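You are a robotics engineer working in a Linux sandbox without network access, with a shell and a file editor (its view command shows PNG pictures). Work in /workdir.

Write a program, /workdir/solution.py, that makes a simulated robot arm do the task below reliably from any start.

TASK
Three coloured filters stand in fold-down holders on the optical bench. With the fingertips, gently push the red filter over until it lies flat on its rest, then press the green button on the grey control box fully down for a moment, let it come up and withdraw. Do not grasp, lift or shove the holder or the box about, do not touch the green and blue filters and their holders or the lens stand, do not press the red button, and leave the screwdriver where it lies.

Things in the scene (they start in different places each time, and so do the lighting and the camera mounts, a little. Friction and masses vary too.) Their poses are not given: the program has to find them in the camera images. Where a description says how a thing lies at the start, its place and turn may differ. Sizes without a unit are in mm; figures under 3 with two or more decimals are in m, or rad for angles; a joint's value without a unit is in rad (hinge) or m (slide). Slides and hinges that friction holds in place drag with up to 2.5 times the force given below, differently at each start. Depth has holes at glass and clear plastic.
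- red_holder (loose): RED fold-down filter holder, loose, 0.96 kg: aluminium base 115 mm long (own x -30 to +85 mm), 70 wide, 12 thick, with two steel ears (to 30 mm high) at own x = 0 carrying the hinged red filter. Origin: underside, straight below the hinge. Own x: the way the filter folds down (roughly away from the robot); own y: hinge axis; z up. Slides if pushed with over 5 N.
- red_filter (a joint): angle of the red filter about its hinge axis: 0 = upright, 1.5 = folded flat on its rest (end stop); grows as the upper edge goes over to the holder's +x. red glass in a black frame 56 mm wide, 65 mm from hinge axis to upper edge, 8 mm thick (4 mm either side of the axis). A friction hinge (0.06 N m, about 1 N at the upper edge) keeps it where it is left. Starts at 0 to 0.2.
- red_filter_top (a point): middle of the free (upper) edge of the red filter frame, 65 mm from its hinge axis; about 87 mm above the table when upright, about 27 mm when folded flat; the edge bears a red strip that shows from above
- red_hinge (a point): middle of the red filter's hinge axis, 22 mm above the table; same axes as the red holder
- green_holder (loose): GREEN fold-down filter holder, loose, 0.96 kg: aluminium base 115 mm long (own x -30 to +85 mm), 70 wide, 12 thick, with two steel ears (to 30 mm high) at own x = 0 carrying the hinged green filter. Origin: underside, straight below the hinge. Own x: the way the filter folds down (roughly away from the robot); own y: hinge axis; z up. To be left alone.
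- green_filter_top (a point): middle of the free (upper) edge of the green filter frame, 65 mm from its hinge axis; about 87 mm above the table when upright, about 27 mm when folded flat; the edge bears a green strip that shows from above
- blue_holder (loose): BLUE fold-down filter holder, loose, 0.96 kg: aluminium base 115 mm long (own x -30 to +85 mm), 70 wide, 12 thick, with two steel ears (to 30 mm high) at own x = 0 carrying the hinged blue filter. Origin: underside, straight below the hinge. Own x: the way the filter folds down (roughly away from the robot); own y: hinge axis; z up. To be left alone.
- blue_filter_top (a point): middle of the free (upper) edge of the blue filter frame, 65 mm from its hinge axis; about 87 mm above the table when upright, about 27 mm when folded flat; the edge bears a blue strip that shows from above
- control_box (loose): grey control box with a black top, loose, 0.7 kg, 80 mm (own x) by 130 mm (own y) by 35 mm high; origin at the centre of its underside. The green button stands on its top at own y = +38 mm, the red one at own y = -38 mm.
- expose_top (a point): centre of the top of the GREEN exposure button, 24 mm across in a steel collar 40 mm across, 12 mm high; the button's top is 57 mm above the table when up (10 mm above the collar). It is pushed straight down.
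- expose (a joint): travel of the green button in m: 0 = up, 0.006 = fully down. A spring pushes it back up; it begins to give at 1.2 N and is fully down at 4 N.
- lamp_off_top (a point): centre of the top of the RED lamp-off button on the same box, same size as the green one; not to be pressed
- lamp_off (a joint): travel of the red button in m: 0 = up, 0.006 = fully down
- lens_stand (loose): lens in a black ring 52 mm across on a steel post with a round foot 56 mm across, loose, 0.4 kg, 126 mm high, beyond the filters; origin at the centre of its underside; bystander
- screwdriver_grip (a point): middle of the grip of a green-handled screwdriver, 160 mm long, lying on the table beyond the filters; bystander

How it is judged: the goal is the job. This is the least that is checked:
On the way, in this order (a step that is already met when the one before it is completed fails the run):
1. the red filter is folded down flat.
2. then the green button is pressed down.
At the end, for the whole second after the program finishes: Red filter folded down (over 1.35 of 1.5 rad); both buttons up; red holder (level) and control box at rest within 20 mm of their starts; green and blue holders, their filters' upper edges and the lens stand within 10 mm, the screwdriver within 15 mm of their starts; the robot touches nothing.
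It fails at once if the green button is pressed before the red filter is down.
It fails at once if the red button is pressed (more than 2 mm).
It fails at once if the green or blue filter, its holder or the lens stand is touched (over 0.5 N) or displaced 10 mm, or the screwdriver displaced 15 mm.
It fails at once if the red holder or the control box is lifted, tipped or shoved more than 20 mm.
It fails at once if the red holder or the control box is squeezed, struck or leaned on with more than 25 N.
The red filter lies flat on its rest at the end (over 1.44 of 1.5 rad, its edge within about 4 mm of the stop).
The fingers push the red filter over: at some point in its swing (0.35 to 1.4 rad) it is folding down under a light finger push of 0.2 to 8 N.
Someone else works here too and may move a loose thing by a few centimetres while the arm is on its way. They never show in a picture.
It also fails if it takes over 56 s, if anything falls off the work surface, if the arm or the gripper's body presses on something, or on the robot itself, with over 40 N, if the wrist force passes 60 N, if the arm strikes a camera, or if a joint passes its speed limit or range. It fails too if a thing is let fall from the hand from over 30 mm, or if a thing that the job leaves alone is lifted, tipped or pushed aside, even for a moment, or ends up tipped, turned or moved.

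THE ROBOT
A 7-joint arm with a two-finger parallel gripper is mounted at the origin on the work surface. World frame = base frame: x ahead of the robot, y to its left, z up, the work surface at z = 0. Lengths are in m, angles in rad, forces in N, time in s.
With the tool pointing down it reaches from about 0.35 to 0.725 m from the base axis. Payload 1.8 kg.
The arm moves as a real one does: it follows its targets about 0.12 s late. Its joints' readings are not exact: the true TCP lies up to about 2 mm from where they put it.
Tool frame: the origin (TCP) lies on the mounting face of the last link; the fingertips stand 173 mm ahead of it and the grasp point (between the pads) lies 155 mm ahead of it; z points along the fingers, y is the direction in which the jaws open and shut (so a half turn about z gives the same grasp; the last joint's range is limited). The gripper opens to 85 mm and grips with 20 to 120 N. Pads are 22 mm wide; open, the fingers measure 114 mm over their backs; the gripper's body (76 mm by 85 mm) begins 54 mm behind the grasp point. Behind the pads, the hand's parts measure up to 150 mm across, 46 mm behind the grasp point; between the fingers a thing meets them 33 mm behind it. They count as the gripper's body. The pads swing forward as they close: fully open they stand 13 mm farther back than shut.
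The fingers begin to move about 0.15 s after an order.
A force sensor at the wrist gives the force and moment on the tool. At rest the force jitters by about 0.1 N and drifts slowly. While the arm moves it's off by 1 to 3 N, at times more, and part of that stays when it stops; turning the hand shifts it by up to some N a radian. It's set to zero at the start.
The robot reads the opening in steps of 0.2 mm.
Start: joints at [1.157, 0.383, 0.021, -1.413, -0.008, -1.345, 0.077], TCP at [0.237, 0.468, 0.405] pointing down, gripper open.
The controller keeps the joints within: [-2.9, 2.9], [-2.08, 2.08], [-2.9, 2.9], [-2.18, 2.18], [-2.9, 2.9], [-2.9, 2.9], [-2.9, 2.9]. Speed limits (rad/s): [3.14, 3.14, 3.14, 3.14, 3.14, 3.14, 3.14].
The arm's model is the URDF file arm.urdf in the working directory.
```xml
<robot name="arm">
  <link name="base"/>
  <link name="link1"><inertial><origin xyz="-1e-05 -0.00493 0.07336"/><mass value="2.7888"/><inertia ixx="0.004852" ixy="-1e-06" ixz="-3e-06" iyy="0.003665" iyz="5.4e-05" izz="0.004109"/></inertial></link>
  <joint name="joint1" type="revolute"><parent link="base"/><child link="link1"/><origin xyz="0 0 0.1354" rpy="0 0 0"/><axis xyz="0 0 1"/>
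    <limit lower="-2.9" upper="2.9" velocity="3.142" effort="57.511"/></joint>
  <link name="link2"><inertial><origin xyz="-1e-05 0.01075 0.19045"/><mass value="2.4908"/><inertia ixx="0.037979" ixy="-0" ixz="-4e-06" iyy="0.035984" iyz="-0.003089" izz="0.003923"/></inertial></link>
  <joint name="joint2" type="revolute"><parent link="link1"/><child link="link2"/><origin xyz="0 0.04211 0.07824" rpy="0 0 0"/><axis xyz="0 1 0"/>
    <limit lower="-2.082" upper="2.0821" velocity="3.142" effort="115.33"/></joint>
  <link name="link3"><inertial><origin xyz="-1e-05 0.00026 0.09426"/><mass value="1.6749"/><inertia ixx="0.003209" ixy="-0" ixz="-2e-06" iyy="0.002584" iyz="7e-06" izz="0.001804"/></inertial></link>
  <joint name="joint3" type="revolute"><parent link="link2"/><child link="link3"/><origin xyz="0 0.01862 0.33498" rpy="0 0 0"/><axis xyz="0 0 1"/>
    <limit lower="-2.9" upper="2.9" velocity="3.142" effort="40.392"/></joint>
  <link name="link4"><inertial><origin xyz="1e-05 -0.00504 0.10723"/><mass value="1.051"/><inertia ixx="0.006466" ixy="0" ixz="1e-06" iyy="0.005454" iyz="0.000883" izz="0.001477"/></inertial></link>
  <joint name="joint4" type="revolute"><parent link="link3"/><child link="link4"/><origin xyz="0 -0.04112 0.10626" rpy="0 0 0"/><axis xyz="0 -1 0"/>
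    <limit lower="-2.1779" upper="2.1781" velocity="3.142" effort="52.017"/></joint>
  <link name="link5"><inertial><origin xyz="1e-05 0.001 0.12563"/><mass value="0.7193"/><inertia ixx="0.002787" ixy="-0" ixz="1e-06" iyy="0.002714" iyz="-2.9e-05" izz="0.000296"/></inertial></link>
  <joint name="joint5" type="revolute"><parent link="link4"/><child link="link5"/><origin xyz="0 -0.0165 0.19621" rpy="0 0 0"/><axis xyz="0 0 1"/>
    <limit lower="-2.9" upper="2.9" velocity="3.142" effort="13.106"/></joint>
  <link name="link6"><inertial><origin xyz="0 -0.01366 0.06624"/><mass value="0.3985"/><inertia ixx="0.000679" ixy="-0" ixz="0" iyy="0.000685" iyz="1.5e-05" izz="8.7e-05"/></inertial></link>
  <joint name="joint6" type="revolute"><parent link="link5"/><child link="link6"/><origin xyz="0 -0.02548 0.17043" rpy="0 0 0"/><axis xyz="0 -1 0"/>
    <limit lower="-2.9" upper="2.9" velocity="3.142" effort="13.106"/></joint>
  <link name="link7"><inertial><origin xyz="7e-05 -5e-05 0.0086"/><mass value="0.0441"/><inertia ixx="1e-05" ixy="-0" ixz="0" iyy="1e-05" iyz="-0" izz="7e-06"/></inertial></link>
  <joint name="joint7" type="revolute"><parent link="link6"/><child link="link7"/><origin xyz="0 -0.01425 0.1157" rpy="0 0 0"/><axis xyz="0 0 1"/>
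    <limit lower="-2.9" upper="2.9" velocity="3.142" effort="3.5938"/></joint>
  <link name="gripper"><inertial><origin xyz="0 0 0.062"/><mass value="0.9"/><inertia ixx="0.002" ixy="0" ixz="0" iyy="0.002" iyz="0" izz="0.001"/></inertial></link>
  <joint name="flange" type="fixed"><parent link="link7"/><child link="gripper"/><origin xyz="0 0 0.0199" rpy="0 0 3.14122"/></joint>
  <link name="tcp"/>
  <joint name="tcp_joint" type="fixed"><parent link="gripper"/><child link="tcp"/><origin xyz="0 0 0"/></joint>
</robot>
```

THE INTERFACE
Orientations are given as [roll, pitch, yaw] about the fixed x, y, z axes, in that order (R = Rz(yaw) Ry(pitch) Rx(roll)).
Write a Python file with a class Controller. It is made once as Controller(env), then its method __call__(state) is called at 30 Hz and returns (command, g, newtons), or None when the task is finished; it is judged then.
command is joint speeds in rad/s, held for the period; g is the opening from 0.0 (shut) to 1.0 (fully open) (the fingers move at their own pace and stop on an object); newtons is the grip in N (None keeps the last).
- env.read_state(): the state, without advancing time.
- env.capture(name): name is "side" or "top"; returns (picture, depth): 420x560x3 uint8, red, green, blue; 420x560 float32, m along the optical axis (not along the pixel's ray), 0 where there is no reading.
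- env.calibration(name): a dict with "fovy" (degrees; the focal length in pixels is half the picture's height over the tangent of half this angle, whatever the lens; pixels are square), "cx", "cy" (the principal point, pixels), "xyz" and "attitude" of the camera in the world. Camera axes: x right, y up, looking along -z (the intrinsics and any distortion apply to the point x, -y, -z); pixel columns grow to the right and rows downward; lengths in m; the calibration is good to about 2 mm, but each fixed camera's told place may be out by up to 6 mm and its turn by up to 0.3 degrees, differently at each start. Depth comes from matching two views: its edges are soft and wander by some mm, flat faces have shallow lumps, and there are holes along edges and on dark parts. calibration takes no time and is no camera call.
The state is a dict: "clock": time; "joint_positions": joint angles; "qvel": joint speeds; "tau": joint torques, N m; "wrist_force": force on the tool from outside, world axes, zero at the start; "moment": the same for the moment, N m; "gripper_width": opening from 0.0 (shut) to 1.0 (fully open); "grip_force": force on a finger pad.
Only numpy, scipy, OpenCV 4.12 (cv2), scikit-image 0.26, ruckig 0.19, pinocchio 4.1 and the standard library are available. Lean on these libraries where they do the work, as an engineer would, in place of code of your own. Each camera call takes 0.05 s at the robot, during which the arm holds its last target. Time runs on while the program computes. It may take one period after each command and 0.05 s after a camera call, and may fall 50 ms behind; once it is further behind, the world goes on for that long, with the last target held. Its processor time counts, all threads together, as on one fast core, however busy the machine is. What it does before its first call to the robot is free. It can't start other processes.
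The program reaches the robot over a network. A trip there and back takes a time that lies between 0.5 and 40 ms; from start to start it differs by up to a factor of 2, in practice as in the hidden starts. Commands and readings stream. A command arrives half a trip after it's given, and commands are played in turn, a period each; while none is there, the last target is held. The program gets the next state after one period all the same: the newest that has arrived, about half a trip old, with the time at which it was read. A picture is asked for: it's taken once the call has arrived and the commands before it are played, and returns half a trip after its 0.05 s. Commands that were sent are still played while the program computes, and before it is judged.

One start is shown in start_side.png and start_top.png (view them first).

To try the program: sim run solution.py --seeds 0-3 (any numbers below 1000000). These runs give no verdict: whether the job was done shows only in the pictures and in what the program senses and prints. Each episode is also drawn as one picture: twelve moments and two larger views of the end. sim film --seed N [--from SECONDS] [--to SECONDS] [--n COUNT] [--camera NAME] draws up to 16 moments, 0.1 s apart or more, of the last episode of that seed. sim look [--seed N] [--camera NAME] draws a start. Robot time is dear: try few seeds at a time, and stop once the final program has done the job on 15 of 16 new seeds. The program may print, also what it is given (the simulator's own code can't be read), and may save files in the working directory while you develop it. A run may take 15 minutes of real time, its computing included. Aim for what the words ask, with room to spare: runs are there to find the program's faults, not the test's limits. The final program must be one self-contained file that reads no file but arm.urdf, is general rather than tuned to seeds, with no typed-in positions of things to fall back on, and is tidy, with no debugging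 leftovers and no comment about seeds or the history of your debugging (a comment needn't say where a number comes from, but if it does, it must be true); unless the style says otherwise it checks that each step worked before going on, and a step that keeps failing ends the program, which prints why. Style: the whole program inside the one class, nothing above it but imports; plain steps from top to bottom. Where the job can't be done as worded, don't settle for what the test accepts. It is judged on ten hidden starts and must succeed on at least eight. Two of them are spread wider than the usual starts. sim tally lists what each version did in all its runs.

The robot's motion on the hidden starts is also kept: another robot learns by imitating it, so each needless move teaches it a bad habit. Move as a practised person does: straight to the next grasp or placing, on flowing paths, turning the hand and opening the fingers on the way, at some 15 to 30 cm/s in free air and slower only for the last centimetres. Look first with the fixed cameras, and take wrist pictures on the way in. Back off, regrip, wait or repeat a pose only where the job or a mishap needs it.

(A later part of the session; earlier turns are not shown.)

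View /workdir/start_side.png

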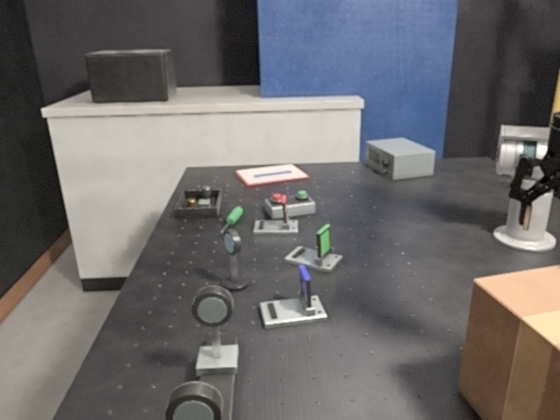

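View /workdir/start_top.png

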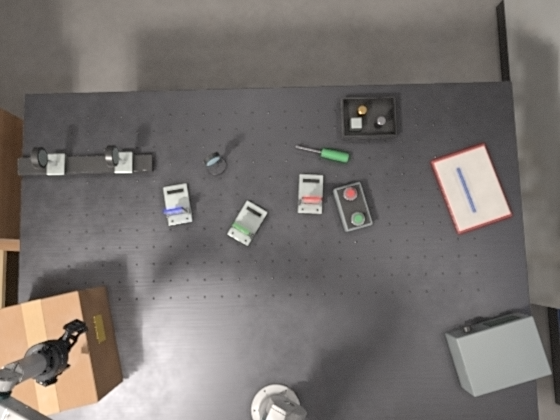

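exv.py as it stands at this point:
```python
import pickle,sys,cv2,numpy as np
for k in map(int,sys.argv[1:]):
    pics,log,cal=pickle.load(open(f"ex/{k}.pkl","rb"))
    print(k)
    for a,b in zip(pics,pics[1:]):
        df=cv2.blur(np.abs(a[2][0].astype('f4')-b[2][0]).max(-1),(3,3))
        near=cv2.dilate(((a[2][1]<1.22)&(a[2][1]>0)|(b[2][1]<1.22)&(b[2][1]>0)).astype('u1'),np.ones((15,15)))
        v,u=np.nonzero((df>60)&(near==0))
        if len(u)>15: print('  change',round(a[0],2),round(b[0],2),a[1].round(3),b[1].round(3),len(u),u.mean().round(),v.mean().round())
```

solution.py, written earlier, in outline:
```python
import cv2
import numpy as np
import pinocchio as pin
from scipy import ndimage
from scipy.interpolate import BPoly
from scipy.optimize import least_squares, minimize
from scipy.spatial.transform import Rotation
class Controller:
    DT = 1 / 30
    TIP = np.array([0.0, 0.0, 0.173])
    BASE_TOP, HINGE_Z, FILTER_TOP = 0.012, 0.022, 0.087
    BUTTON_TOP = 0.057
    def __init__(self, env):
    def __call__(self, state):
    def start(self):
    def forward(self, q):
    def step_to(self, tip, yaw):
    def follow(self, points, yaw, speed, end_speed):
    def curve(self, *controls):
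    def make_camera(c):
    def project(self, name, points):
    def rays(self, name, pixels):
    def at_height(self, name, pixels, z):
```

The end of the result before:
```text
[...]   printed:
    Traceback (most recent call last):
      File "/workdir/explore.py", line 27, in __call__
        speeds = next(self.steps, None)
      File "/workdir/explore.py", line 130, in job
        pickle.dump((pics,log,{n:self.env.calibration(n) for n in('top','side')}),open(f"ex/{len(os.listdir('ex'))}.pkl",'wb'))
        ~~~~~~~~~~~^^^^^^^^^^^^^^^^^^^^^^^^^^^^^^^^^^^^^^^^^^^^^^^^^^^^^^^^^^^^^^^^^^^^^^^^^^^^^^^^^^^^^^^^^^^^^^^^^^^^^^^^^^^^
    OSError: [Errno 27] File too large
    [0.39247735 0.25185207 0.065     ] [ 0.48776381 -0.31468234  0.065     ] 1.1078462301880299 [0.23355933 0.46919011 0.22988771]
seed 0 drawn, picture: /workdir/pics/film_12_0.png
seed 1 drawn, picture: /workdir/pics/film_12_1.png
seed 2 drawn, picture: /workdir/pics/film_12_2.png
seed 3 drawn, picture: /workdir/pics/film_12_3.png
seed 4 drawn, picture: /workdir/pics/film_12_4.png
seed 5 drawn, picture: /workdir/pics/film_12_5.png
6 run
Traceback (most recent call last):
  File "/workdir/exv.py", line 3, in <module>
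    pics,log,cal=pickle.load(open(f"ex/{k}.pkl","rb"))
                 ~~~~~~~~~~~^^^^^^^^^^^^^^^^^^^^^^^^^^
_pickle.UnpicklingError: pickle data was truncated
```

```bash
cd /workdir; ls -l ex; cat > salv.py <<'E'
import pickle,numpy as np
for k,g in enumerate([1,2,0,3,5,4]):
    u=pickle._Unpickler(open(f"ex/{k}.pkl","rb"))
    try:u.load()
    except Exception as e: pass
    pics=[v for v in u.memo.values() if isinstance(v,tuple) and len(v)==4 and isinstance(v[0],float) and isinstance(v[2],tuple)]
    d=pickle.load(open(f"data/{g}.pkl","rb"))
    print(k,len(pics),pics[-1][0],pics[-1][1])
    pickle.dump((pics,None,{n:d[n+'_cal'] for n in('top','side')}),open(f"ex/{k+10}.pkl","wb"))
E
python salv.py; python exv.py 10 11 12 13 14 15
```

View /workdir/pics/film_12_0.png

```text
total 393216
-rw-r--r-- 1 agent agent 67108864 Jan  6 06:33 0.pkl
-rw-r--r-- 1 agent agent 67108864 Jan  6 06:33 1.pkl
-rw-r--r-- 1 agent agent 67108864 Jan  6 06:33 2.pkl
-rw-r--r-- 1 agent agent 67108864 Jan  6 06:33 3.pkl
-rw-r--r-- 1 agent agent 67108864 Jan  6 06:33 4.pkl
-rw-r--r-- 1 agent agent 67108864 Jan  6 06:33 5.pkl
0 20 7.4583 [ 0.56071019 -0.00899235  0.15749955]
1 20 7.525 [ 0.53837071 -0.06638991  0.16270725]
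2 20 7.475 [ 0.51989953 -0.09275138  0.16264279]
3 20 7.3583 [ 0.53248954 -0.09246976  0.16312379]
4 20 7.4083 [ 0.44521585 -0.06170952  0.16315124]
5 20 7.5167 [ 0.64111186 -0.07556938  0.13248931]
10
11
12
13
14
  change 1.55 1.94 [0.283 0.273 0.165] [0.3   0.252 0.129] 22 252.0 391.0
15
```

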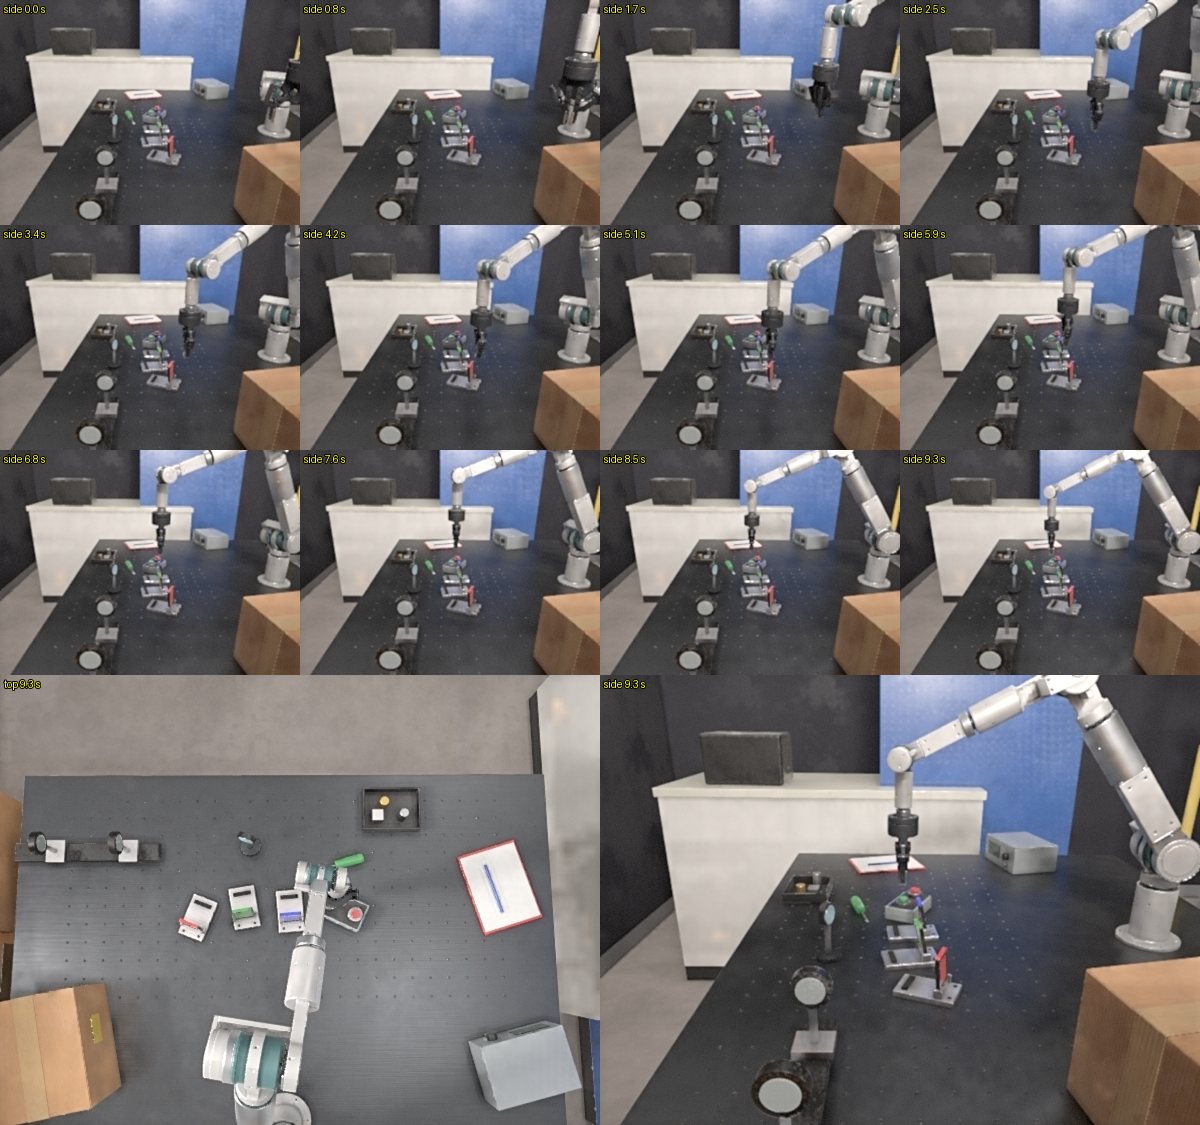

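```bash
cd /workdir; rm ex/?.pkl; cat > exv2.py <<'E'
import pickle,numpy as np,cv2
D=[pickle.load(open(f"data/{g}.pkl","rb")) for g in range(6)]
rows=[]
for k in range(10,16):
    pics,_,_=pickle.load(open(f"ex/{k}.pkl","rb"))
    g=np.argmin([np.abs(d['top'][0][0]*1.-pics[0][2][0]).mean() for d in D])
    pickle.dump((pics,None,{n:D[g][n+'_cal'] for n in('top','side')}),open(f"ex/{k}.pkl","wb"))
    i=min(range(20),key=lambda i:abs(pics[i][1][2]-.125)+(i>11))
    r=[]
    for j in(0,i-2,i-1,i,i+2,19):
        im=pics[j][2][0][120:330,130:430,::-1].copy(); cv2.putText(im,f"{pics[j][0]:.1f} {pics[j][1].round(2)}",(2,12),0,.45,(0,255,255)); r.append(im)
    rows.append(np.hstack(r))
cv2.imwrite('z.png',np.vstack(rows))
E
python exv2.py
```

View /workdir/z.png

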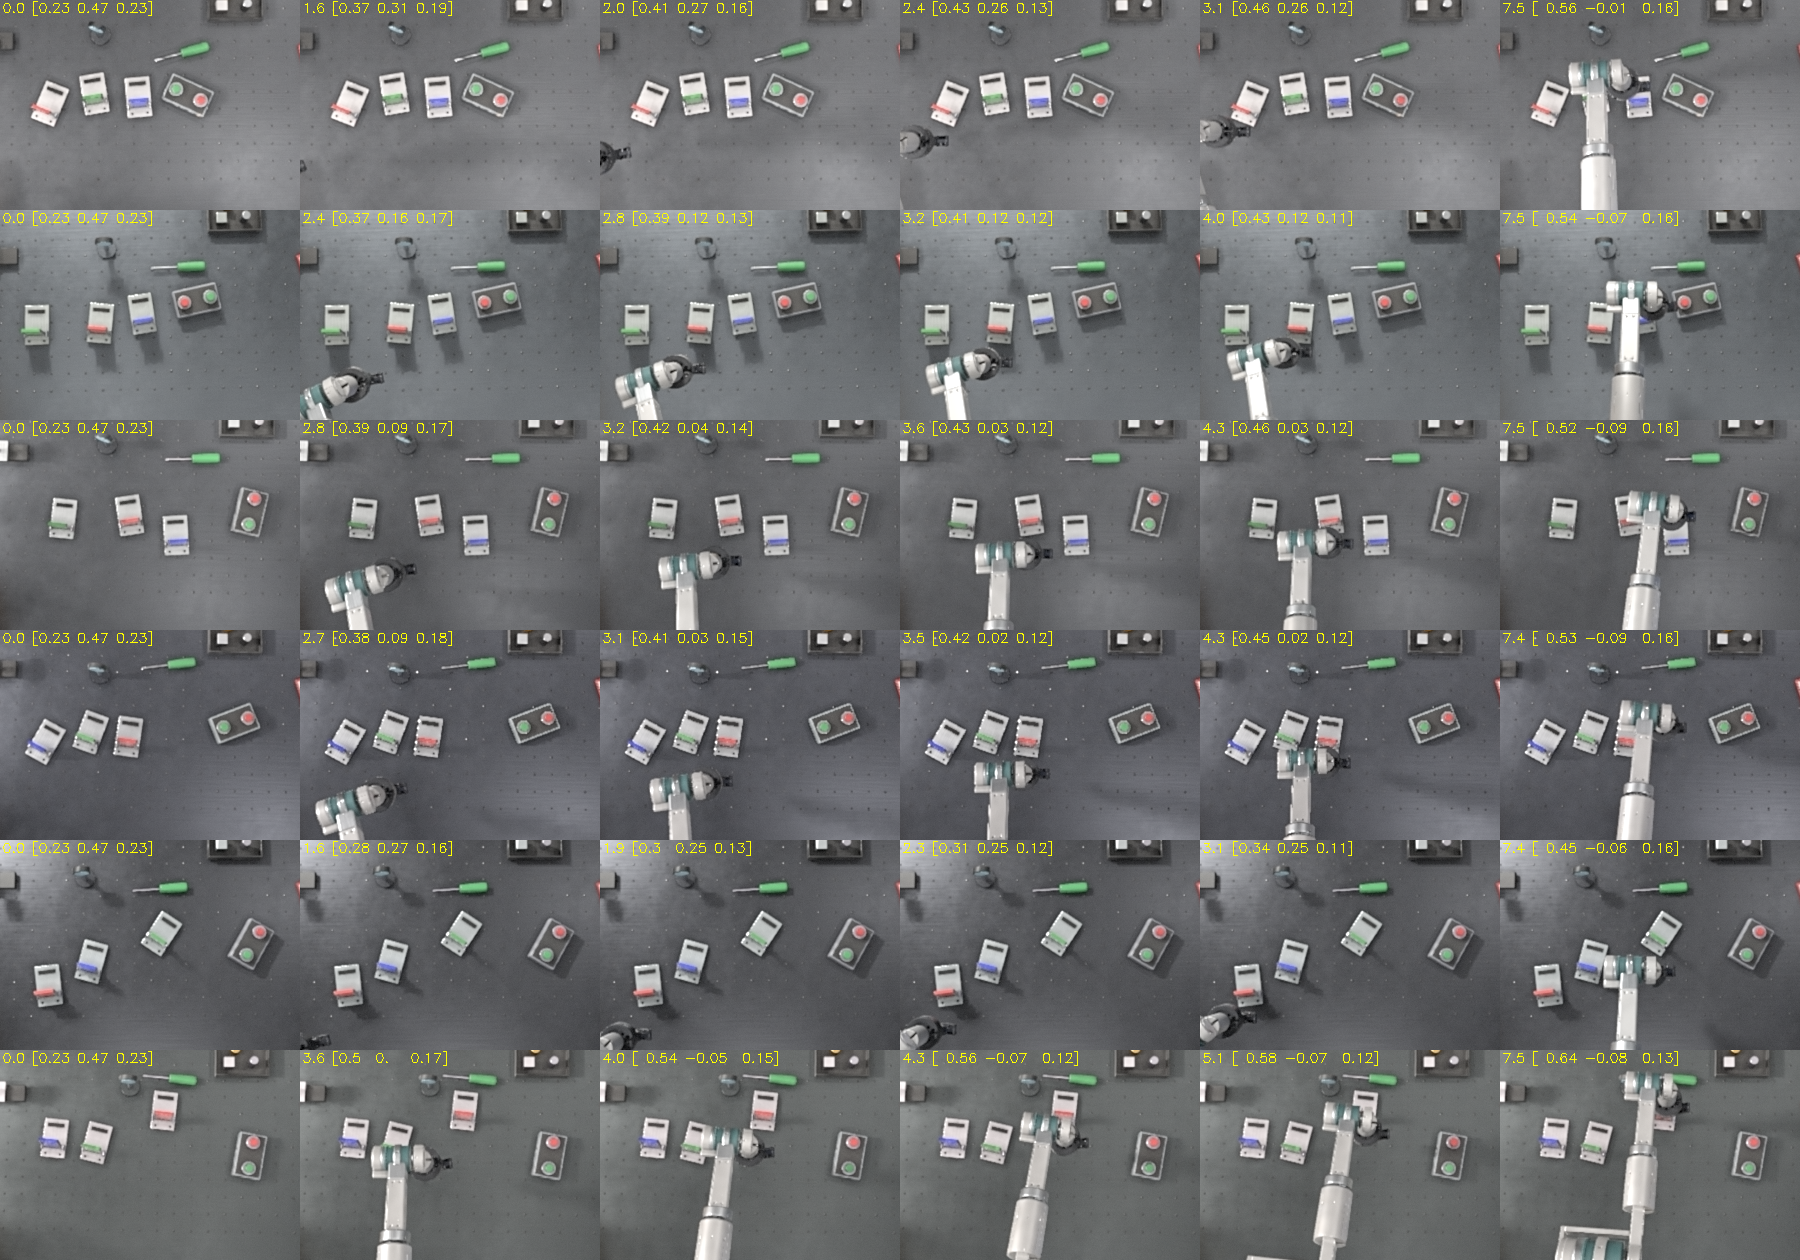

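```bash
cd /workdir; cat > solution.py <<'E'
from types import SimpleNamespace

import cv2
import numpy as np
import pinocchio as pin
from scipy import ndimage
from scipy.interpolate import BSpline
from scipy.optimize import least_squares


class Controller:
    """Folds the red filter flat with the shut fingertips, then presses the green button.

    The steps are generators that yield one joint speed command per period. The hand points
    straight down throughout. A holder pose is (x, y, yaw) of the point below its hinge.
    """

    DT = 1 / 30
    TRIES = 3
    UP = np.array([0.0, 0.0, 1.0])
    RED, GREEN = 0, 1

    # The robot.
    TIP = np.array([0.0, 0.0, 0.173])
    TIP_HALF_WIDTH = 0.011
    WRIST_ABOVE_TIP, WRIST_RADIUS = 0.33, 0.04
    FOOT_RADIUS, FOOT_Z = 0.070, 0.005
    MIN_REACH = 0.34

    # The things.
    BASE_BACK, BASE_FRONT, BASE_HALF_WIDTH, BASE_Z = -0.030, 0.085, 0.035, 0.012
    REST_X, REST_Z = 0.062, 0.022
    HINGE_Z, FILTER_Z, FILTER_HALF_THICKNESS, FLAT = 0.022, 0.087, 0.004, 1.5
    BUTTON_Z, BUTTON_WIDTH, BUTTON_TRAVEL, BUTTON_SPACING = 0.057, 0.024, 0.006, 0.076
    LENS_Z = 0.126

    # The motion.
    TRAVEL_SPEED, LOOK_SPEED, PUSH_SPEED, TOUCH_SPEED = 0.28, 0.09, 0.06, 0.008
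    ACCELERATION = 0.7
    LOOK_Z = 0.115
    PUSH_RADIUS = 0.053
    NUDGE = 0.06
    BUMP_FORCE = 12.0
    HEIGHT_TOLERANCE = 0.004

    def __init__(self, env):
        cv2.setNumThreads(1)
        self.env = env
        self.model = pin.buildModelFromUrdf("arm.urdf")
        self.data = self.model.createData()
        self.frame = self.model.getFrameId("tcp")
        self.cameras = {name: self.make_camera(env.calibration(name)) for name in ("top", "side")}
        self.outline = self.holder_outline()
        self.steps = self.job()

    def __call__(self, state):
        self.state = state
        try:
            return next(self.steps), 0.0, 20.0
        except StopIteration:
            print("Done: the red filter is flat and the green button has been pressed.")
        except RuntimeError as why:
            print(f"Stopped: {why}.")
        return None

    # ------------------------------------------------------------------ the job

    def job(self):
        self.q = np.array(self.state["joint_positions"])
        self.tip, turn = self.forward(self.q)
        self.yaw = np.arctan2(turn[1, 0], turn[0, 0])
        self.velocity = np.zeros(3)

        # 1. Find the red holder and the green button.
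        self.survey()

        # 2. Push the red filter over until its rest is felt.
        for _ in range(self.TRIES):
            yield from self.approach_holder()
            trouble = yield from self.fold_filter()
            if not trouble:
                break
            print(f"Folding the filter: {trouble}.")
            yield from self.withdraw()
        else:
            raise RuntimeError("the red filter would not fold flat")

        # 3. Press the green button until its end stop is felt.
        for _ in range(self.TRIES):
            yield from self.approach_button()
            trouble = yield from self.press_button()
            if not trouble:
                break
            print(f"Pressing the button: {trouble}.")
            self.side_sees_button = False
            yield from self.withdraw()
        else:
            raise RuntimeError("the green button would not go fully down")

        # 4. Let the button come up and leave.
        yield from self.withdraw()

    def survey(self):
        """First look. It also aligns the top camera with the robot, and the side camera with the top one."""
        for _ in range(self.TRIES):
            top = self.look("top")
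            self.align_top_camera(top)
            self.holder, self.button = self.find_holder(top), self.find_button(top)
            if self.holder is not None and self.button is not None:
                break
        else:
            raise RuntimeError(f"cannot find the {'red holder' if self.holder is None else 'green button'}")
        self.tall = self.tall_points(top)

        pixel = self.button_from_side(self.look("side"))
        self.side_sees_button = pixel is not None
        if self.side_sees_button:
            self.cameras["side"].centre += pixel - self.project("side", self.button)

    def approach_holder(self):
        """Go in behind the filter and look again just before the arm hides it, in case it was moved."""
        margin = 0.0
        for _ in range(2 * self.TRIES):
            ahead = np.array([np.cos(self.holder[2]), np.sin(self.holder[2]), 0.0])
            goal = self.lookout(self.holder[:2], ahead, margin)
            way = goal - self.tip
            if np.linalg.norm(way) > 0.12:
                # Stay level at first: there may be something tall under the hand.
                path = self.curve(self.tip + way * [0.5, 0.5, 0.0], goal - 0.03 * ahead + 0.04 * self.UP, goal)
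                yield from self.follow(path, self.TRAVEL_SPEED, self.LOOK_SPEED, self.holder[2])
            else:
                yield from self.follow(self.curve(goal), self.TRAVEL_SPEED, 0.0, self.holder[2])

            top = self.look("top")
            button = self.find_button(top)
            if button is not None:
                self.button = button
            found = self.fit_holder(top, self.holder, self.NUDGE, 0.5)
            if found is None:
                margin += 0.04
                continue
            shift, self.holder = np.linalg.norm(found[:2] - self.holder[:2]), found
            if shift < 0.006:
                return
            print(f"The red holder has moved by {shift * 1000:.0f} mm.")
        raise RuntimeError("cannot get a steady view of the red holder")

    def fold_filter(self):
        """Carry the fingertips' leading edge round the hinge, then feel for the rest. Returns what went wrong."""
        angle = np.linspace(-0.15, self.FLAT - 0.11, 80)
        arc = self.pushing_tip(angle)
        lead_in = self.curve(self.tip + 0.15 * self.velocity, arc[0] - 12 * (arc[1] - arc[0]), arc[0])
        unloaded = self.force()
        for path, speed, end_speed in ((lead_in, self.LOOK_SPEED, self.PUSH_SPEED),
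                                       (arc, self.PUSH_SPEED, self.TOUCH_SPEED)):
            for command in self.follow(path, speed, end_speed, self.holder[2]):
                yield command
                if np.linalg.norm(self.force() - unloaded) > self.BUMP_FORCE:
                    return "the fingers were blocked on the way"
        return (yield from self.press_to_stop(self.pushing_tip(self.FLAT)[2], 4.0))

    def approach_button(self):
        """Cross to the button and look again just before touching it, in case the box was moved."""
        for _ in range(2 * self.TRIES):
            if self.side_sees_button:
                yield from self.cross_to(self.button + 0.035 * self.UP)
                pixel = self.button_from_side(self.look("side"))
                if pixel is None:
                    self.side_sees_button = False
                    continue
                if np.linalg.norm(pixel - self.project("side", self.button)) < 1.0:
                    return
                found = self.at_height("side", pixel, self.BUTTON_Z)
            else:
                yield from self.cross_to(self.lookout(self.button[:2], np.array([1.0, 0.0, 0.0]), 0.05))
                found = self.find_button(self.look("top"), near=self.button)
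                if found is None:
                    continue
            shift, self.button = np.linalg.norm(found - self.button), found
            if shift < 0.006:
                return
            print(f"The green button has moved by {shift * 1000:.0f} mm.")
        raise RuntimeError("cannot get a steady view of the green button")

    def press_button(self):
        """Press the button to its end stop and hold it there for a moment. Returns what went wrong."""
        above = self.button + 0.004 * self.UP
        corner = np.r_[above[:2], (self.tip[2] + above[2]) / 2 + 0.3 * np.linalg.norm((above - self.tip)[:2])]
        unloaded = self.force()
        for command in self.follow(self.curve(corner, above), self.TRAVEL_SPEED, self.TOUCH_SPEED):
            yield command
            if np.linalg.norm(self.force() - unloaded) > self.BUMP_FORCE:
                return "the fingers were blocked on the way"
        trouble = yield from self.press_to_stop(self.BUTTON_Z - self.BUTTON_TRAVEL, 6.0)
        if not trouble:
            for _ in range(10):
                yield self.step_to(self.tip, self.yaw)
        return trouble

    def press_to_stop(self, stop_z, newtons):
        """Creep down until the force has risen by newtons; that must happen at the height stop_z."""
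        forces = []
        while self.tip[2] > stop_z - 2 * self.HEIGHT_TOLERANCE:
            yield self.step_to(self.tip - self.TOUCH_SPEED * self.DT * self.UP, self.yaw)
            forces.append(self.force()[2])
            if len(forces) > 8 and forces[-1] - np.median(forces[4:9]) > newtons:
                error = self.forward(np.array(self.state["joint_positions"]))[0][2] - stop_z
                if abs(error) < self.HEIGHT_TOLERANCE:
                    return None
                return f"the fingers stopped {error * 1000:+.0f} mm from the expected height"
            if forces[-1] - forces[0] > self.BUMP_FORCE:
                return "the fingers stopped too early"
        return "no end stop was felt"

    def withdraw(self):
        yield from self.follow(self.curve(np.r_[self.tip[:2], self.LOOK_Z + 0.02]), self.TRAVEL_SPEED, 0.0)

    # ------------------------------------------------------------------ motion

    def pushing_tip(self, angle):
        """Where the fingertips are when their leading edge touches the filter at this angle."""
        sin, cos = np.sin(angle), np.cos(angle)
        x = self.PUSH_RADIUS * sin - self.FILTER_HALF_THICKNESS * cos - self.TIP_HALF_WIDTH
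        z = self.PUSH_RADIUS * cos + self.FILTER_HALF_THICKNESS * sin + self.HINGE_Z
        return self.placed(self.holder, np.stack([x, 0 * x, z], -1))

    def lookout(self, xy, ahead, margin):
        """A fingertip place short of xy from which the wrist leaves xy, and margin more, in the top view."""
        eye = self.cameras["top"].place
        sight_x = eye[0] + (xy[0] - margin - eye[0]) * (1 - (self.LOOK_Z + self.WRIST_ABOVE_TIP) / eye[2])
        back = max(0.065 + margin, xy[0] - sight_x + self.WRIST_RADIUS)
        place = xy - back * ahead[:2]
        return np.r_[place * max(1.0, self.MIN_REACH / np.linalg.norm(place)), self.LOOK_Z]

    def cross_to(self, goal):
        """Go up, over whatever stands in between, and down to goal."""
        way = (goal - self.tip) * [1, 1, 0]
        length = np.linalg.norm(way)
        if length < self.NUDGE and self.tip[2] > self.FILTER_Z:
            yield from self.follow(self.curve(goal), self.TRAVEL_SPEED, 0.0)
            return
        line = np.linspace(self.tip[:2], goal[:2], 20)
        past_lens = np.any(np.linalg.norm(self.tall[:, None] - line, axis=-1) < 0.09)
        z = (self.LENS_Z if past_lens else self.FILTER_Z) + 0.04
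        rise, drop = np.r_[self.tip[:2], z], np.r_[goal[:2], z]
        bend = way * min(0.4, 0.1 / length)
        path = self.curve(rise, rise + bend, drop - bend, drop, goal)
        yield from self.follow(path, self.TRAVEL_SPEED, self.LOOK_SPEED)

    def curve(self, *corners):
        """Points of a smooth path from the fingertips to the last corner, rounding the others."""
        corners = np.array([self.tip, *corners])
        degree = min(2, len(corners) - 1)
        knots = np.r_[[0] * degree, np.linspace(0, 1, len(corners) - degree + 1), [1] * degree]
        return BSpline(knots, corners, degree)(np.linspace(0, 1, 160))

    def follow(self, path, speed, end_speed, yaw=None):
        """Run along a path within the speed and acceleration limits, turning the hand to yaw on the way."""
        path = path[np.r_[True, np.linalg.norm(np.diff(path, axis=0), axis=1) > 1e-7]]
        if len(path) < 3:
            return
        gaps = np.linalg.norm(np.diff(path, axis=0), axis=1)
        along = np.r_[0, np.cumsum(gaps)]
        heading = np.diff(path, axis=0) / gaps[:, None]
        curvature = np.linalg.norm(np.diff(heading, axis=0), axis=1) / gaps[1:] + 1e-6
        limits = np.r_[max(0.0, self.velocity @ heading[0]),
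                       np.minimum(speed, np.sqrt(self.ACCELERATION / curvature)), end_speed]
        speeds = np.sqrt(np.min(limits ** 2 + 2 * self.ACCELERATION * np.abs(along[:, None] - along), axis=1))
        times = np.r_[0, np.cumsum(2 * gaps / (speeds[1:] + speeds[:-1]))]

        start_yaw = self.yaw
        turn = 0.0 if yaw is None else (yaw - start_yaw + np.pi / 2) % np.pi - np.pi / 2
        periods = max(1, round(max(times[-1], abs(turn)) / self.DT))
        for share in np.arange(1, periods + 1) / periods:
            tip = np.array([np.interp(share * times[-1], times, axis) for axis in path.T])
            yield self.step_to(tip, start_yaw + turn * share ** 2 * (3 - 2 * share))

    def step_to(self, tip, yaw):
        """The joint speeds that bring the fingertips' target to tip and yaw in one period."""
        wanted = pin.rpy.rpyToMatrix(np.pi, 0.0, yaw)
        q = self.q.copy()
        q[[2, 4]] *= 0.97  # keeps the elbow up
        for _ in range(3):
            at, turn = self.forward(q)
            jacobian = pin.computeFrameJacobian(self.model, self.data, q, self.frame, pin.LOCAL_WORLD_ALIGNED)
            jacobian[:3] -= pin.skew(turn @ self.TIP) @ jacobian[3:]
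            error = np.r_[tip - at, pin.log3(wanted @ turn.T)]
            q += jacobian.T @ np.linalg.solve(jacobian @ jacobian.T + 1e-4 * np.eye(6), error)
        q = np.clip(q, self.model.lowerPositionLimit + 0.02, self.model.upperPositionLimit - 0.02)
        if np.linalg.norm(self.forward(q)[0] - tip) > 0.01:
            raise RuntimeError("the path leads out of the arm's reach")
        speeds = (q - self.q) / self.DT
        speeds /= max(1.0, np.max(np.abs(speeds) / (0.7 * self.model.velocityLimit)))
        self.q = self.q + speeds * self.DT
        self.velocity = (tip - self.tip) / self.DT
        self.tip, self.yaw = tip, yaw
        return speeds

    def forward(self, q):
        pin.framesForwardKinematics(self.model, self.data, q)
        pose = self.data.oMf[self.frame]
        return pose.act(self.TIP), pose.rotation.copy()

    def force(self):
        return np.array(self.state["wrist_force"])

    # ------------------------------------------------------------------ finding things

    def align_top_camera(self, top):
        """Shift the camera so that the rim of the robot's round foot appears about the world's origin."""
        angles, radii = np.radians(np.arange(-60, 76, 3)), np.arange(0.05, 0.09, 0.0005)
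        spokes = np.c_[np.cos(angles), np.sin(angles), 0 * angles]
        points = spokes[:, None] * radii[:, None] + self.FOOT_Z * self.UP
        slope = ndimage.gaussian_filter1d(self.sample(top.grey, self.project("top", points)), 2, order=1)
        rim = spokes[:, :2] * radii[np.argmin(slope, axis=1), None]
        fit = least_squares(lambda centre: np.linalg.norm(rim - centre, axis=1) - self.FOOT_RADIUS,
                            np.zeros(2), loss="cauchy", f_scale=0.001)
        if np.median(np.abs(fit.fun)) < 0.001:
            self.cameras["top"].place[:2] -= fit.x

    def find_holder(self, top):
        """The pose of the holder under a long red patch that stands above the table, or None."""
        for blob in sorted(self.blobs(top, self.RED), key=lambda blob: -blob.length):
            if 0.04 < blob.length < 0.09 and 0.035 < blob.z < 0.11:
                edge = self.at_height("top", blob.pixel, 0.8 * self.FILTER_Z)
                pose = self.fit_holder(top, np.r_[edge[:2], 0.0], 0.03, 1.3)
                if pose is not None:
                    return pose
        return None

    def holder_outline(self):
        """Pairs of points in the holder's frame, bright then dark, across the edges of its base and its rest."""
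        gap, pairs = 0.003, []
        for side in (-1, 1):
            for x in np.linspace(self.BASE_BACK + 0.005, self.BASE_FRONT - 0.005, 14):
                pairs.append([[x, side * (self.BASE_HALF_WIDTH + d), self.BASE_Z] for d in (-gap, gap)])
            for y in np.linspace(-0.018, 0.018, 5):
                pairs.append([[self.REST_X + side * d, y, self.REST_Z] for d in (0.011, 0.0)])
        for y in np.linspace(0.005 - self.BASE_HALF_WIDTH, self.BASE_HALF_WIDTH - 0.005, 9):
            pairs.append([[self.BASE_BACK - d, y, self.BASE_Z] for d in (-gap, gap)])
            pairs.append([[self.BASE_FRONT + d, y, self.BASE_Z] for d in (-gap, gap)])
        return np.array(pairs).transpose(1, 0, 2)

    def fit_holder(self, top, pose, reach, turn):
        """Fit the outline within reach and turn of pose, coarse to fine, leaving out what the arm hides."""
        arm = (top.depth > 0) & (top.depth < self.cameras["top"].place[2] - 0.15)
        in_view = (~ndimage.binary_dilation(arm, iterations=3)).astype(np.float32)
        step, turn_step = 0.005, 0.1
        for _ in range(4):
            offsets = np.arange(-reach, reach + step / 2, step)
            shifts = np.stack(np.meshgrid(offsets, offsets, [0.0]), -1).reshape(-1, 3)
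            best = -np.inf
            for yaw in pose[2] + np.arange(-turn, turn + turn_step / 2, turn_step):
                points = self.placed(np.r_[pose[:2], yaw], self.outline)
                bright, dark = self.project("top", points[:, None] + shifts[:, None])
                inside, outside = self.sample(top.grey, bright), self.sample(top.grey, dark)
                contrast = (inside - outside) / (inside + outside + 1)
                seen = self.sample(in_view, dark)
                scores = np.sum(seen * (np.tanh(contrast / 0.25) - 0.25), axis=1)
                i = np.argmax(scores)
                if scores[i] > best:
                    best, found = scores[i], np.r_[pose[:2] + shifts[i, :2], yaw]
                    share_seen, share_matched = seen[i].mean(), np.mean(seen[i] * (contrast[i] > 0.06))
            pose, reach, turn, step, turn_step = found, step, turn_step, step / 2, turn_step / 2
        return pose if share_seen > 0.4 and share_matched > 0.7 * share_seen else None

    def find_button(self, top, near=None):
        """The top of the round green patch that lies beside a round red one (or near a given place), or None."""
        def buttons(colour):
            return [self.at_height("top", blob.pixel, self.BUTTON_Z - 0.001) + 0.001 * self.UP
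                    for blob in self.blobs(top, colour)
                    if 0.016 < blob.width and blob.length < 0.036 and 0.03 < blob.z < 0.09]

        reds = buttons(self.RED)
        for green in buttons(self.GREEN):
            if any(abs(np.linalg.norm(green - red) - self.BUTTON_SPACING) < 0.008 for red in reds):
                return green
            if near is not None and np.linalg.norm(green - near) < self.NUDGE:
                return green
        return None

    def button_from_side(self, side):
        """The pixel of the green button in the side view, or None unless it shows whole and unmistakably."""
        found = [blob.pixel for blob in self.blobs(side, self.GREEN)
                 if 0.7 < blob.length / self.BUTTON_WIDTH < 1.4 and blob.width > 0.5 * self.BUTTON_WIDTH
                 and abs(blob.z - self.BUTTON_Z) < 0.025
                 and np.linalg.norm(self.at_height("side", blob.pixel, self.BUTTON_Z) - self.button) < 1.3 * self.NUDGE]
        return found[0] if len(found) == 1 else None

    def tall_points(self, top):
        """The places (x, y) of things about as tall as the lens stand."""
        rows, columns = np.nonzero(top.depth)
        points = self.at_depth("top", np.c_[columns, rows], top.depth[rows, columns, None])
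        z = points[:, 2] - np.median(points[np.abs(points[:, 2]) < 0.03, 2])
        return points[(z > self.FILTER_Z + 0.012) & (z < self.LENS_Z + 0.03), :2]

    def blobs(self, view, colour):
        """The patches of one colour: centre pixel, height above the table, and length and width in metres."""
        channels = cv2.split(view.rgb)
        others = np.maximum(channels[1 - colour], channels[2])
        purity = (channels[colour] - others) / (channels[colour] + 20)
        labels, _ = ndimage.label(purity > (0.2 if colour == self.RED else 0.11))
        found = []
        for number, window in enumerate(ndimage.find_objects(labels), 1):
            mask = labels[window] == number
            depths = view.depth[window][mask & (view.depth[window] > 0)]
            if mask.sum() < 15 or len(depths) < 3:
                continue
            pixels = np.argwhere(mask)[:, ::-1] + [window[1].start, window[0].start]
            centre, depth = np.average(pixels, axis=0, weights=purity[window][mask]), np.median(depths)
            width, length = 4 * np.sqrt(np.abs(np.linalg.eigvalsh(np.cov(pixels.T))))
            scale = depth / self.cameras[view.name].focal
            found.append(SimpleNamespace(pixel=centre, z=self.at_depth(view.name, centre, depth)[2],
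                                         length=length * scale, width=width * scale))
        return found

    # ------------------------------------------------------------------ camera geometry

    def look(self, name):
        picture, depth = self.env.capture(name)
        rgb = picture.astype(np.float32)
        return SimpleNamespace(name=name, rgb=rgb, grey=cv2.cvtColor(rgb, cv2.COLOR_RGB2GRAY), depth=depth)

    @staticmethod
    def make_camera(told):
        """A pinhole camera whose axes are x right, y down and z ahead."""
        return SimpleNamespace(focal=210 / np.tan(np.radians(told["fovy"]) / 2),
                               centre=np.array([told["cx"], told["cy"]]),
                               place=np.array(told["xyz"], float),
                               turn=pin.rpy.rpyToMatrix(*map(float, told["attitude"])) * [1, -1, -1])

    def project(self, name, points):
        camera = self.cameras[name]
        local = (points - camera.place) @ camera.turn
        return camera.focal * local[..., :2] / local[..., 2:] + camera.centre

    def at_depth(self, name, pixels, depth):
        camera = self.cameras[name]
        rays = (pixels - camera.centre) / camera.focal @ camera.turn[:, :2].T + camera.turn[:, 2]
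        return camera.place + rays * depth

    def at_height(self, name, pixel, z):
        eye = self.cameras[name].place
        ray = self.at_depth(name, pixel, 1.0) - eye
        return eye + ray * (z - eye[2]) / ray[2]

    @staticmethod
    def sample(image, pixels):
        return cv2.remap(image, pixels.astype(np.float32), None, cv2.INTER_LINEAR)

    @staticmethod
    def placed(pose, points):
        return points @ pin.rpy.rpyToMatrix(0.0, 0.0, float(pose[2])).T + [pose[0], pose[1], 0.0]
E
cat > off.py <<'E'
import pickle,time,numpy as np,cv2,sys
from solution import Controller as C
np.set_printoptions(precision=4,suppress=True,linewidth=200)
class Env:
    def __init__(s,k): s.pics,_,s.cal=pickle.load(open(f"ex/{k}.pkl","rb")); s.i=0
    def calibration(s,n): return s.cal[n]
    def capture(s,n): return s.pics[s.i][2 if n=='top' else 3]
rng=np.random.default_rng(0); ims=[]
for k in range(10,16):
    e=Env(k); c=C(e); t=time.process_time(); c.survey(); print(k,c.holder,c.button,c.side_sees_button,c.cameras['top'].place-e.cal['top']['xyz'],c.cameras['side'].centre-[e.cal['side']['cx'],e.cal['side']['cy']],time.process_time()-t)
    print('  lookout',c.lookout(c.holder[:2],np.array([1,0,0]),0))
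    im=cv2.resize(e.pics[0][2][0],None,fx=6,fy=6,interpolation=cv2.INTER_CUBIC)
    for j,col in enumerate(((0,0,255),(255,255,0))):
        for p in c.project('top',c.placed(c.holder,c.outline[j])): cv2.circle(im,tuple(((p+.5)*6).astype(int).tolist()),1,col,-1)
    u,v=(c.project('top',c.placed(c.holder,np.array([.03,0,0])))*6).astype(int); ims.append(im[v-170:v+170,u-150:u+150,::-1])
    print('  ',[(round(b.length,3),round(b.width,3),round(b.z,3)) for b in c.blobs(c.look('top'),1)+c.blobs(c.look('top'),0) if .03<b.z<.11].__repr__().replace('np.float64',''))
    for e.i in range(5,20,2):
        t=time.process_time(); top=c.look('top'); b=c.find_button(top); f=c.fit_holder(top,c.holder+rng.uniform(-1,1,3)*[.04,.04,.3],.06,.5); t=time.process_time()-t
        s=c.button_from_side(c.look('side'))
        print('   ',e.pics[e.i][1].round(3),None if f is None else (f-c.holder)*1000,None if b is None else ((b-c.button)*1000).round(1),None if s is None else (s-c.project('side',c.button)).round(2),round(t,3))
cv2.imwrite('z.png',np.hstack(ims))
E
OMP_NUM_THREADS=1 python off.py
```

View /workdir/z.png

```text
10 [ 0.5134  0.2467 -0.375 ] [ 0.5735 -0.1245  0.057 ] True [-0.0041 -0.0041  0.    ] [0.6167 4.1521] 4.165390473999999
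  lookout [0.446  0.2467 0.115 ]
   [((0.026), (0.025), (0.068)), ((0.057), (0.02), (0.079)), ((0.026), (0.025), (0.062)), ((0.062), (0.015), (0.063))]
    [0.409 0.27  0.156] [ 0.3319  0.3329 -0.4159] [-0. -0.  0.] [-0.05 -0.  ] 0.405
    [0.444 0.257 0.12 ] [ 0.0722  0.0616 -2.3467] [-0.   0.3  0. ] [0.08 0.02] 0.097
    [0.47  0.257 0.114] [ 1.0309 -0.3903  1.175 ] [-0.1  0.4  0. ] [-0.07  0.13] 0.12
    [0.497 0.257 0.111] [  0.4308   0.2683 -10.8569] [-0.3  0.6  0. ] [-0.16  0.19] 0.09
    [0.522 0.257 0.11 ] [-0.1577 -0.4382 12.7933] [-0.3  0.3  0. ] [-0.13  0.18] 0.092
    [0.531 0.202 0.15 ] [  0.9274   0.3043 -12.6233] [-0.1  0.7  0. ] [0.04 0.05] 0.094
    [0.546 0.097 0.163] None [-0.1  0.2  0. ] [ 0.1  -0.03] 0.097
    [ 0.561 -0.009  0.157] [ -0.0573   0.525  -11.6863] [-0.1  0.1  0. ] [ 0.13 -0.01] 0.101
11 [ 0.4871  0.1086 -0.1125] [ 0.5796 -0.2138  0.057 ] True [ 0.0035 -0.0094  0.    ] [-0.597   2.2266] 2.568213985
  lookout [0.4221 0.1086 0.115 ]
   [((0.028), (0.027), (0.052)), ((0.063), (0.022), (0.061)), ((0.027), (0.027), (0.049)), ((0.058), (0.021), (0.062))]
    [0.343 0.213 0.191] [-0.1442 -0.5558 10.826 ] [-0.2  0.   0. ] [ 0.05 -0.05] 0.066
    [0.393 0.121 0.135] [ 0.3418 -0.1566  2.7756] [0.1 0.1 0. ] [ 0. -0.] 0.066
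    [0.418 0.119 0.118] [ 0.0757 -0.7613  6.0579] [-0.1  0.   0. ] [-0.   -0.07] 0.065
    [0.445 0.119 0.113] [ 1.4691 -0.4717 11.1451] [-0.   0.1  0. ] [ 0. -0.] 0.065
    [0.472 0.119 0.11 ] [ 0.7418 -0.091  -2.0739] [-0.1  0.1  0. ] [-0.  0.] 0.063
    [0.49  0.117 0.117] [ 0.4986 -0.5276  5.6216] [-0.1  0.   0. ] [0.06 0.04] 0.062
    [0.511 0.036 0.158] None [-0.1  0.1  0. ] None 0.061
    [ 0.538 -0.066  0.163] [-0.0281  0.0476 -1.0877] [-0.3  0.   0. ] [ 0.05 -0.05] 0.061
12 [0.5145 0.0383 0.1625] [ 0.5197 -0.3005  0.057 ] True [0.0003 0.0041 0.    ] [0.7098 0.4778] 2.0916275209999995
  lookout [0.4495 0.0383 0.115 ]
   [((0.027), (0.026), (0.06)), ((0.056), (0.017), (0.066)), ((0.029), (0.027), (0.054)), ((0.055), (0.018), (0.069))]
    [0.342 0.209 0.205] [ 0.4712 -0.2635  9.759 ] [ 0.1 -0.   0. ] [0.02 0.06] 0.059
    [0.392 0.089 0.171] [ 0.3996 -0.5063 10.1408] [ 0.  -0.1  0. ] [ 0.12 -0.03] 0.06
    [0.434 0.034 0.124] [ 0.0144  0.1474 -4.7964] [0. 0. 0.] [0.03 0.05] 0.061
    [0.459 0.034 0.115] [ 1.2059 -0.2986  6.2128] [ 0.1 -0.2  0. ] [-0.01 -0.  ] 0.063
    [0.486 0.034 0.111] [ 1.7391 -1.619  29.4518] [ 0.1 -0.1  0. ] [0.02 0.05] 0.059
    [0.513 0.034 0.11 ] [ 1.4266 -0.4793 -9.3031] [-0.1 -0.2  0. ] [-0.05 -0.15] 0.061
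    [0.52  0.011 0.139] [-0.2888 -1.506  -5.9339] [0.1 0.  0. ] None 0.059
    [ 0.52  -0.093  0.163] [-0.3104  1.5787 18.7927] [ 0.  -0.2  0. ] [-0.07 -0.07] 0.06
13 [ 0.4996  0.0181 -0.125 ] [ 0.5546 -0.2604  0.057 ] True [-0.0066 -0.0014  0.    ] [-3.2055  4.1395] 1.2777879720000058
  lookout [0.4345 0.0181 0.115 ]
   [((0.028), (0.025), (0.061)), ((0.054), (0.017), (0.071)), ((0.028), (0.026), (0.058)), ((0.056), (0.023), (0.077))]
    [0.335 0.209 0.207] [-0.3948  0.1172 -0.0625] [ 0. -0.  0.] [-0.01 -0.14] 0.062
    [0.381 0.088 0.176] [-0.3567 -0.3829 -2.9421] [-0.1 -0.2  0. ] [ 0.04 -0.08] 0.059
    [0.424 0.018 0.125] [-0.3345 -0.0714 -7.8627] [0.1 0.1 0. ] [ 0.03 -0.09] 0.065
    [0.449 0.018 0.116] [ 1.0438 -0.78    8.9714] [0. 0. 0.] [ 0.02 -0.1 ] 0.064
    [0.476 0.018 0.112] [ 1.2975 -1.2413 14.1857] [ 0.  -0.1  0. ] [-0.01 -0.13] 0.061
    [0.503 0.018 0.11 ] [ 0.1898 -3.3054 24.9091] [0.1 0.  0. ] [ 0.   -0.15] 0.059
    [0.516 0.007 0.133] None [ 0.1 -0.1  0. ] [ 0.08 -0.14] 0.061
    [ 0.532 -0.092  0.163] None [ 0.  -0.1  0. ] [ 0.09 -0.17] 0.063
14 [0.3854 0.2435 0.1125] [ 0.4882 -0.3205  0.057 ] True [ 0.0003 -0.004   0.    ] [-1.5346  3.0154] 0.08017494400000658
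  lookout [0.3204 0.2435 0.115 ]
   [((0.054), (0.017), (0.068)), ((0.026), (0.024), (0.053)), ((0.027), (0.024), (0.058)), ((0.062), (0.022), (0.058))]
    [0.3   0.252 0.129] [ 0.0261 -0.3147 -3.5387] [-0.1  0.1  0. ] [-0.  0.] 0.064
    [0.325 0.252 0.117] [ 0.1649 -0.351   1.9238] [-0.2  0.2  0. ] [-0.08 -0.  ] 0.062
    [0.351 0.252 0.112] [  0.4004   0.1324 -15.3218] [-0.1  0.1  0. ] [-0.03  0.06] 0.064
    [0.378 0.252 0.11 ] [ 1.2398 -1.4548  8.6104] [-0.3  0.1  0. ] [-0.08  0.01] 0.064
    [0.394 0.245 0.123] [ 0.1159 -2.0645 18.6239] [-0.2  0.2  0. ] [0. 0.] 0.062
    [0.41  0.148 0.153] [ 1.6442 -1.8374 34.595 ] [-0.3  0.1  0. ] [-0.03  0.05] 0.064
    [0.428 0.043 0.162] [  0.0111   1.6457 -17.5375] [-0.2  0.2  0. ] [ 0.01 -0.  ] 0.063
    [ 0.445 -0.062  0.163] [-0.3384  0.4304 -9.986 ] [-0.   0.2  0. ] [-0.07  0.  ] 0.062
15 [ 0.6452 -0.0682 -0.1125] [ 0.5016 -0.3127  0.057 ] True [ 0.0035 -0.0028  0.    ] [-1.5993  3.8303] 0.9568253870000092
  lookout [ 0.5322 -0.0682  0.115 ]
   [((0.053), (0.013), (0.059)), ((0.026), (0.024), (0.047)), ((0.054), (0.025), (0.054)), ((0.029), (0.026), (0.047))]
    [0.374 0.227 0.216] [0.0448 0.0489 4.6372] [0.1 0.1 0. ] [-0.07 -0.03] 0.059
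    [0.438 0.113 0.198] [-0.0215  0.0842  7.5054] [-0.   0.2  0. ] [-0.08 -0.03] 0.059
    [0.504 0.001 0.17 ] [ 0.4245 -0.0554 12.2328] [-0. -0.  0.] [-0.11 -0.11] 0.056
    [ 0.557 -0.066  0.125] [ 1.1915 -1.2352 19.9543] [0.6 0.2 0. ] [-0.1   0.05] 0.057
    [ 0.582 -0.066  0.116] [ 2.2769 -1.4119 23.0527] [ 0. -0.  0.] [0.01 0.  ] 0.059
    [ 0.609 -0.066  0.112] None [0.  0.1 0. ] [-0.04 -0.06] 0.056
    [ 0.636 -0.066  0.11 ] None [-0. -0.  0.] [-0.07 -0.19] 0.056
    [ 0.641 -0.076  0.132] None [0.1 0.2 0. ] [-0.03 -0.08] 0.058
```

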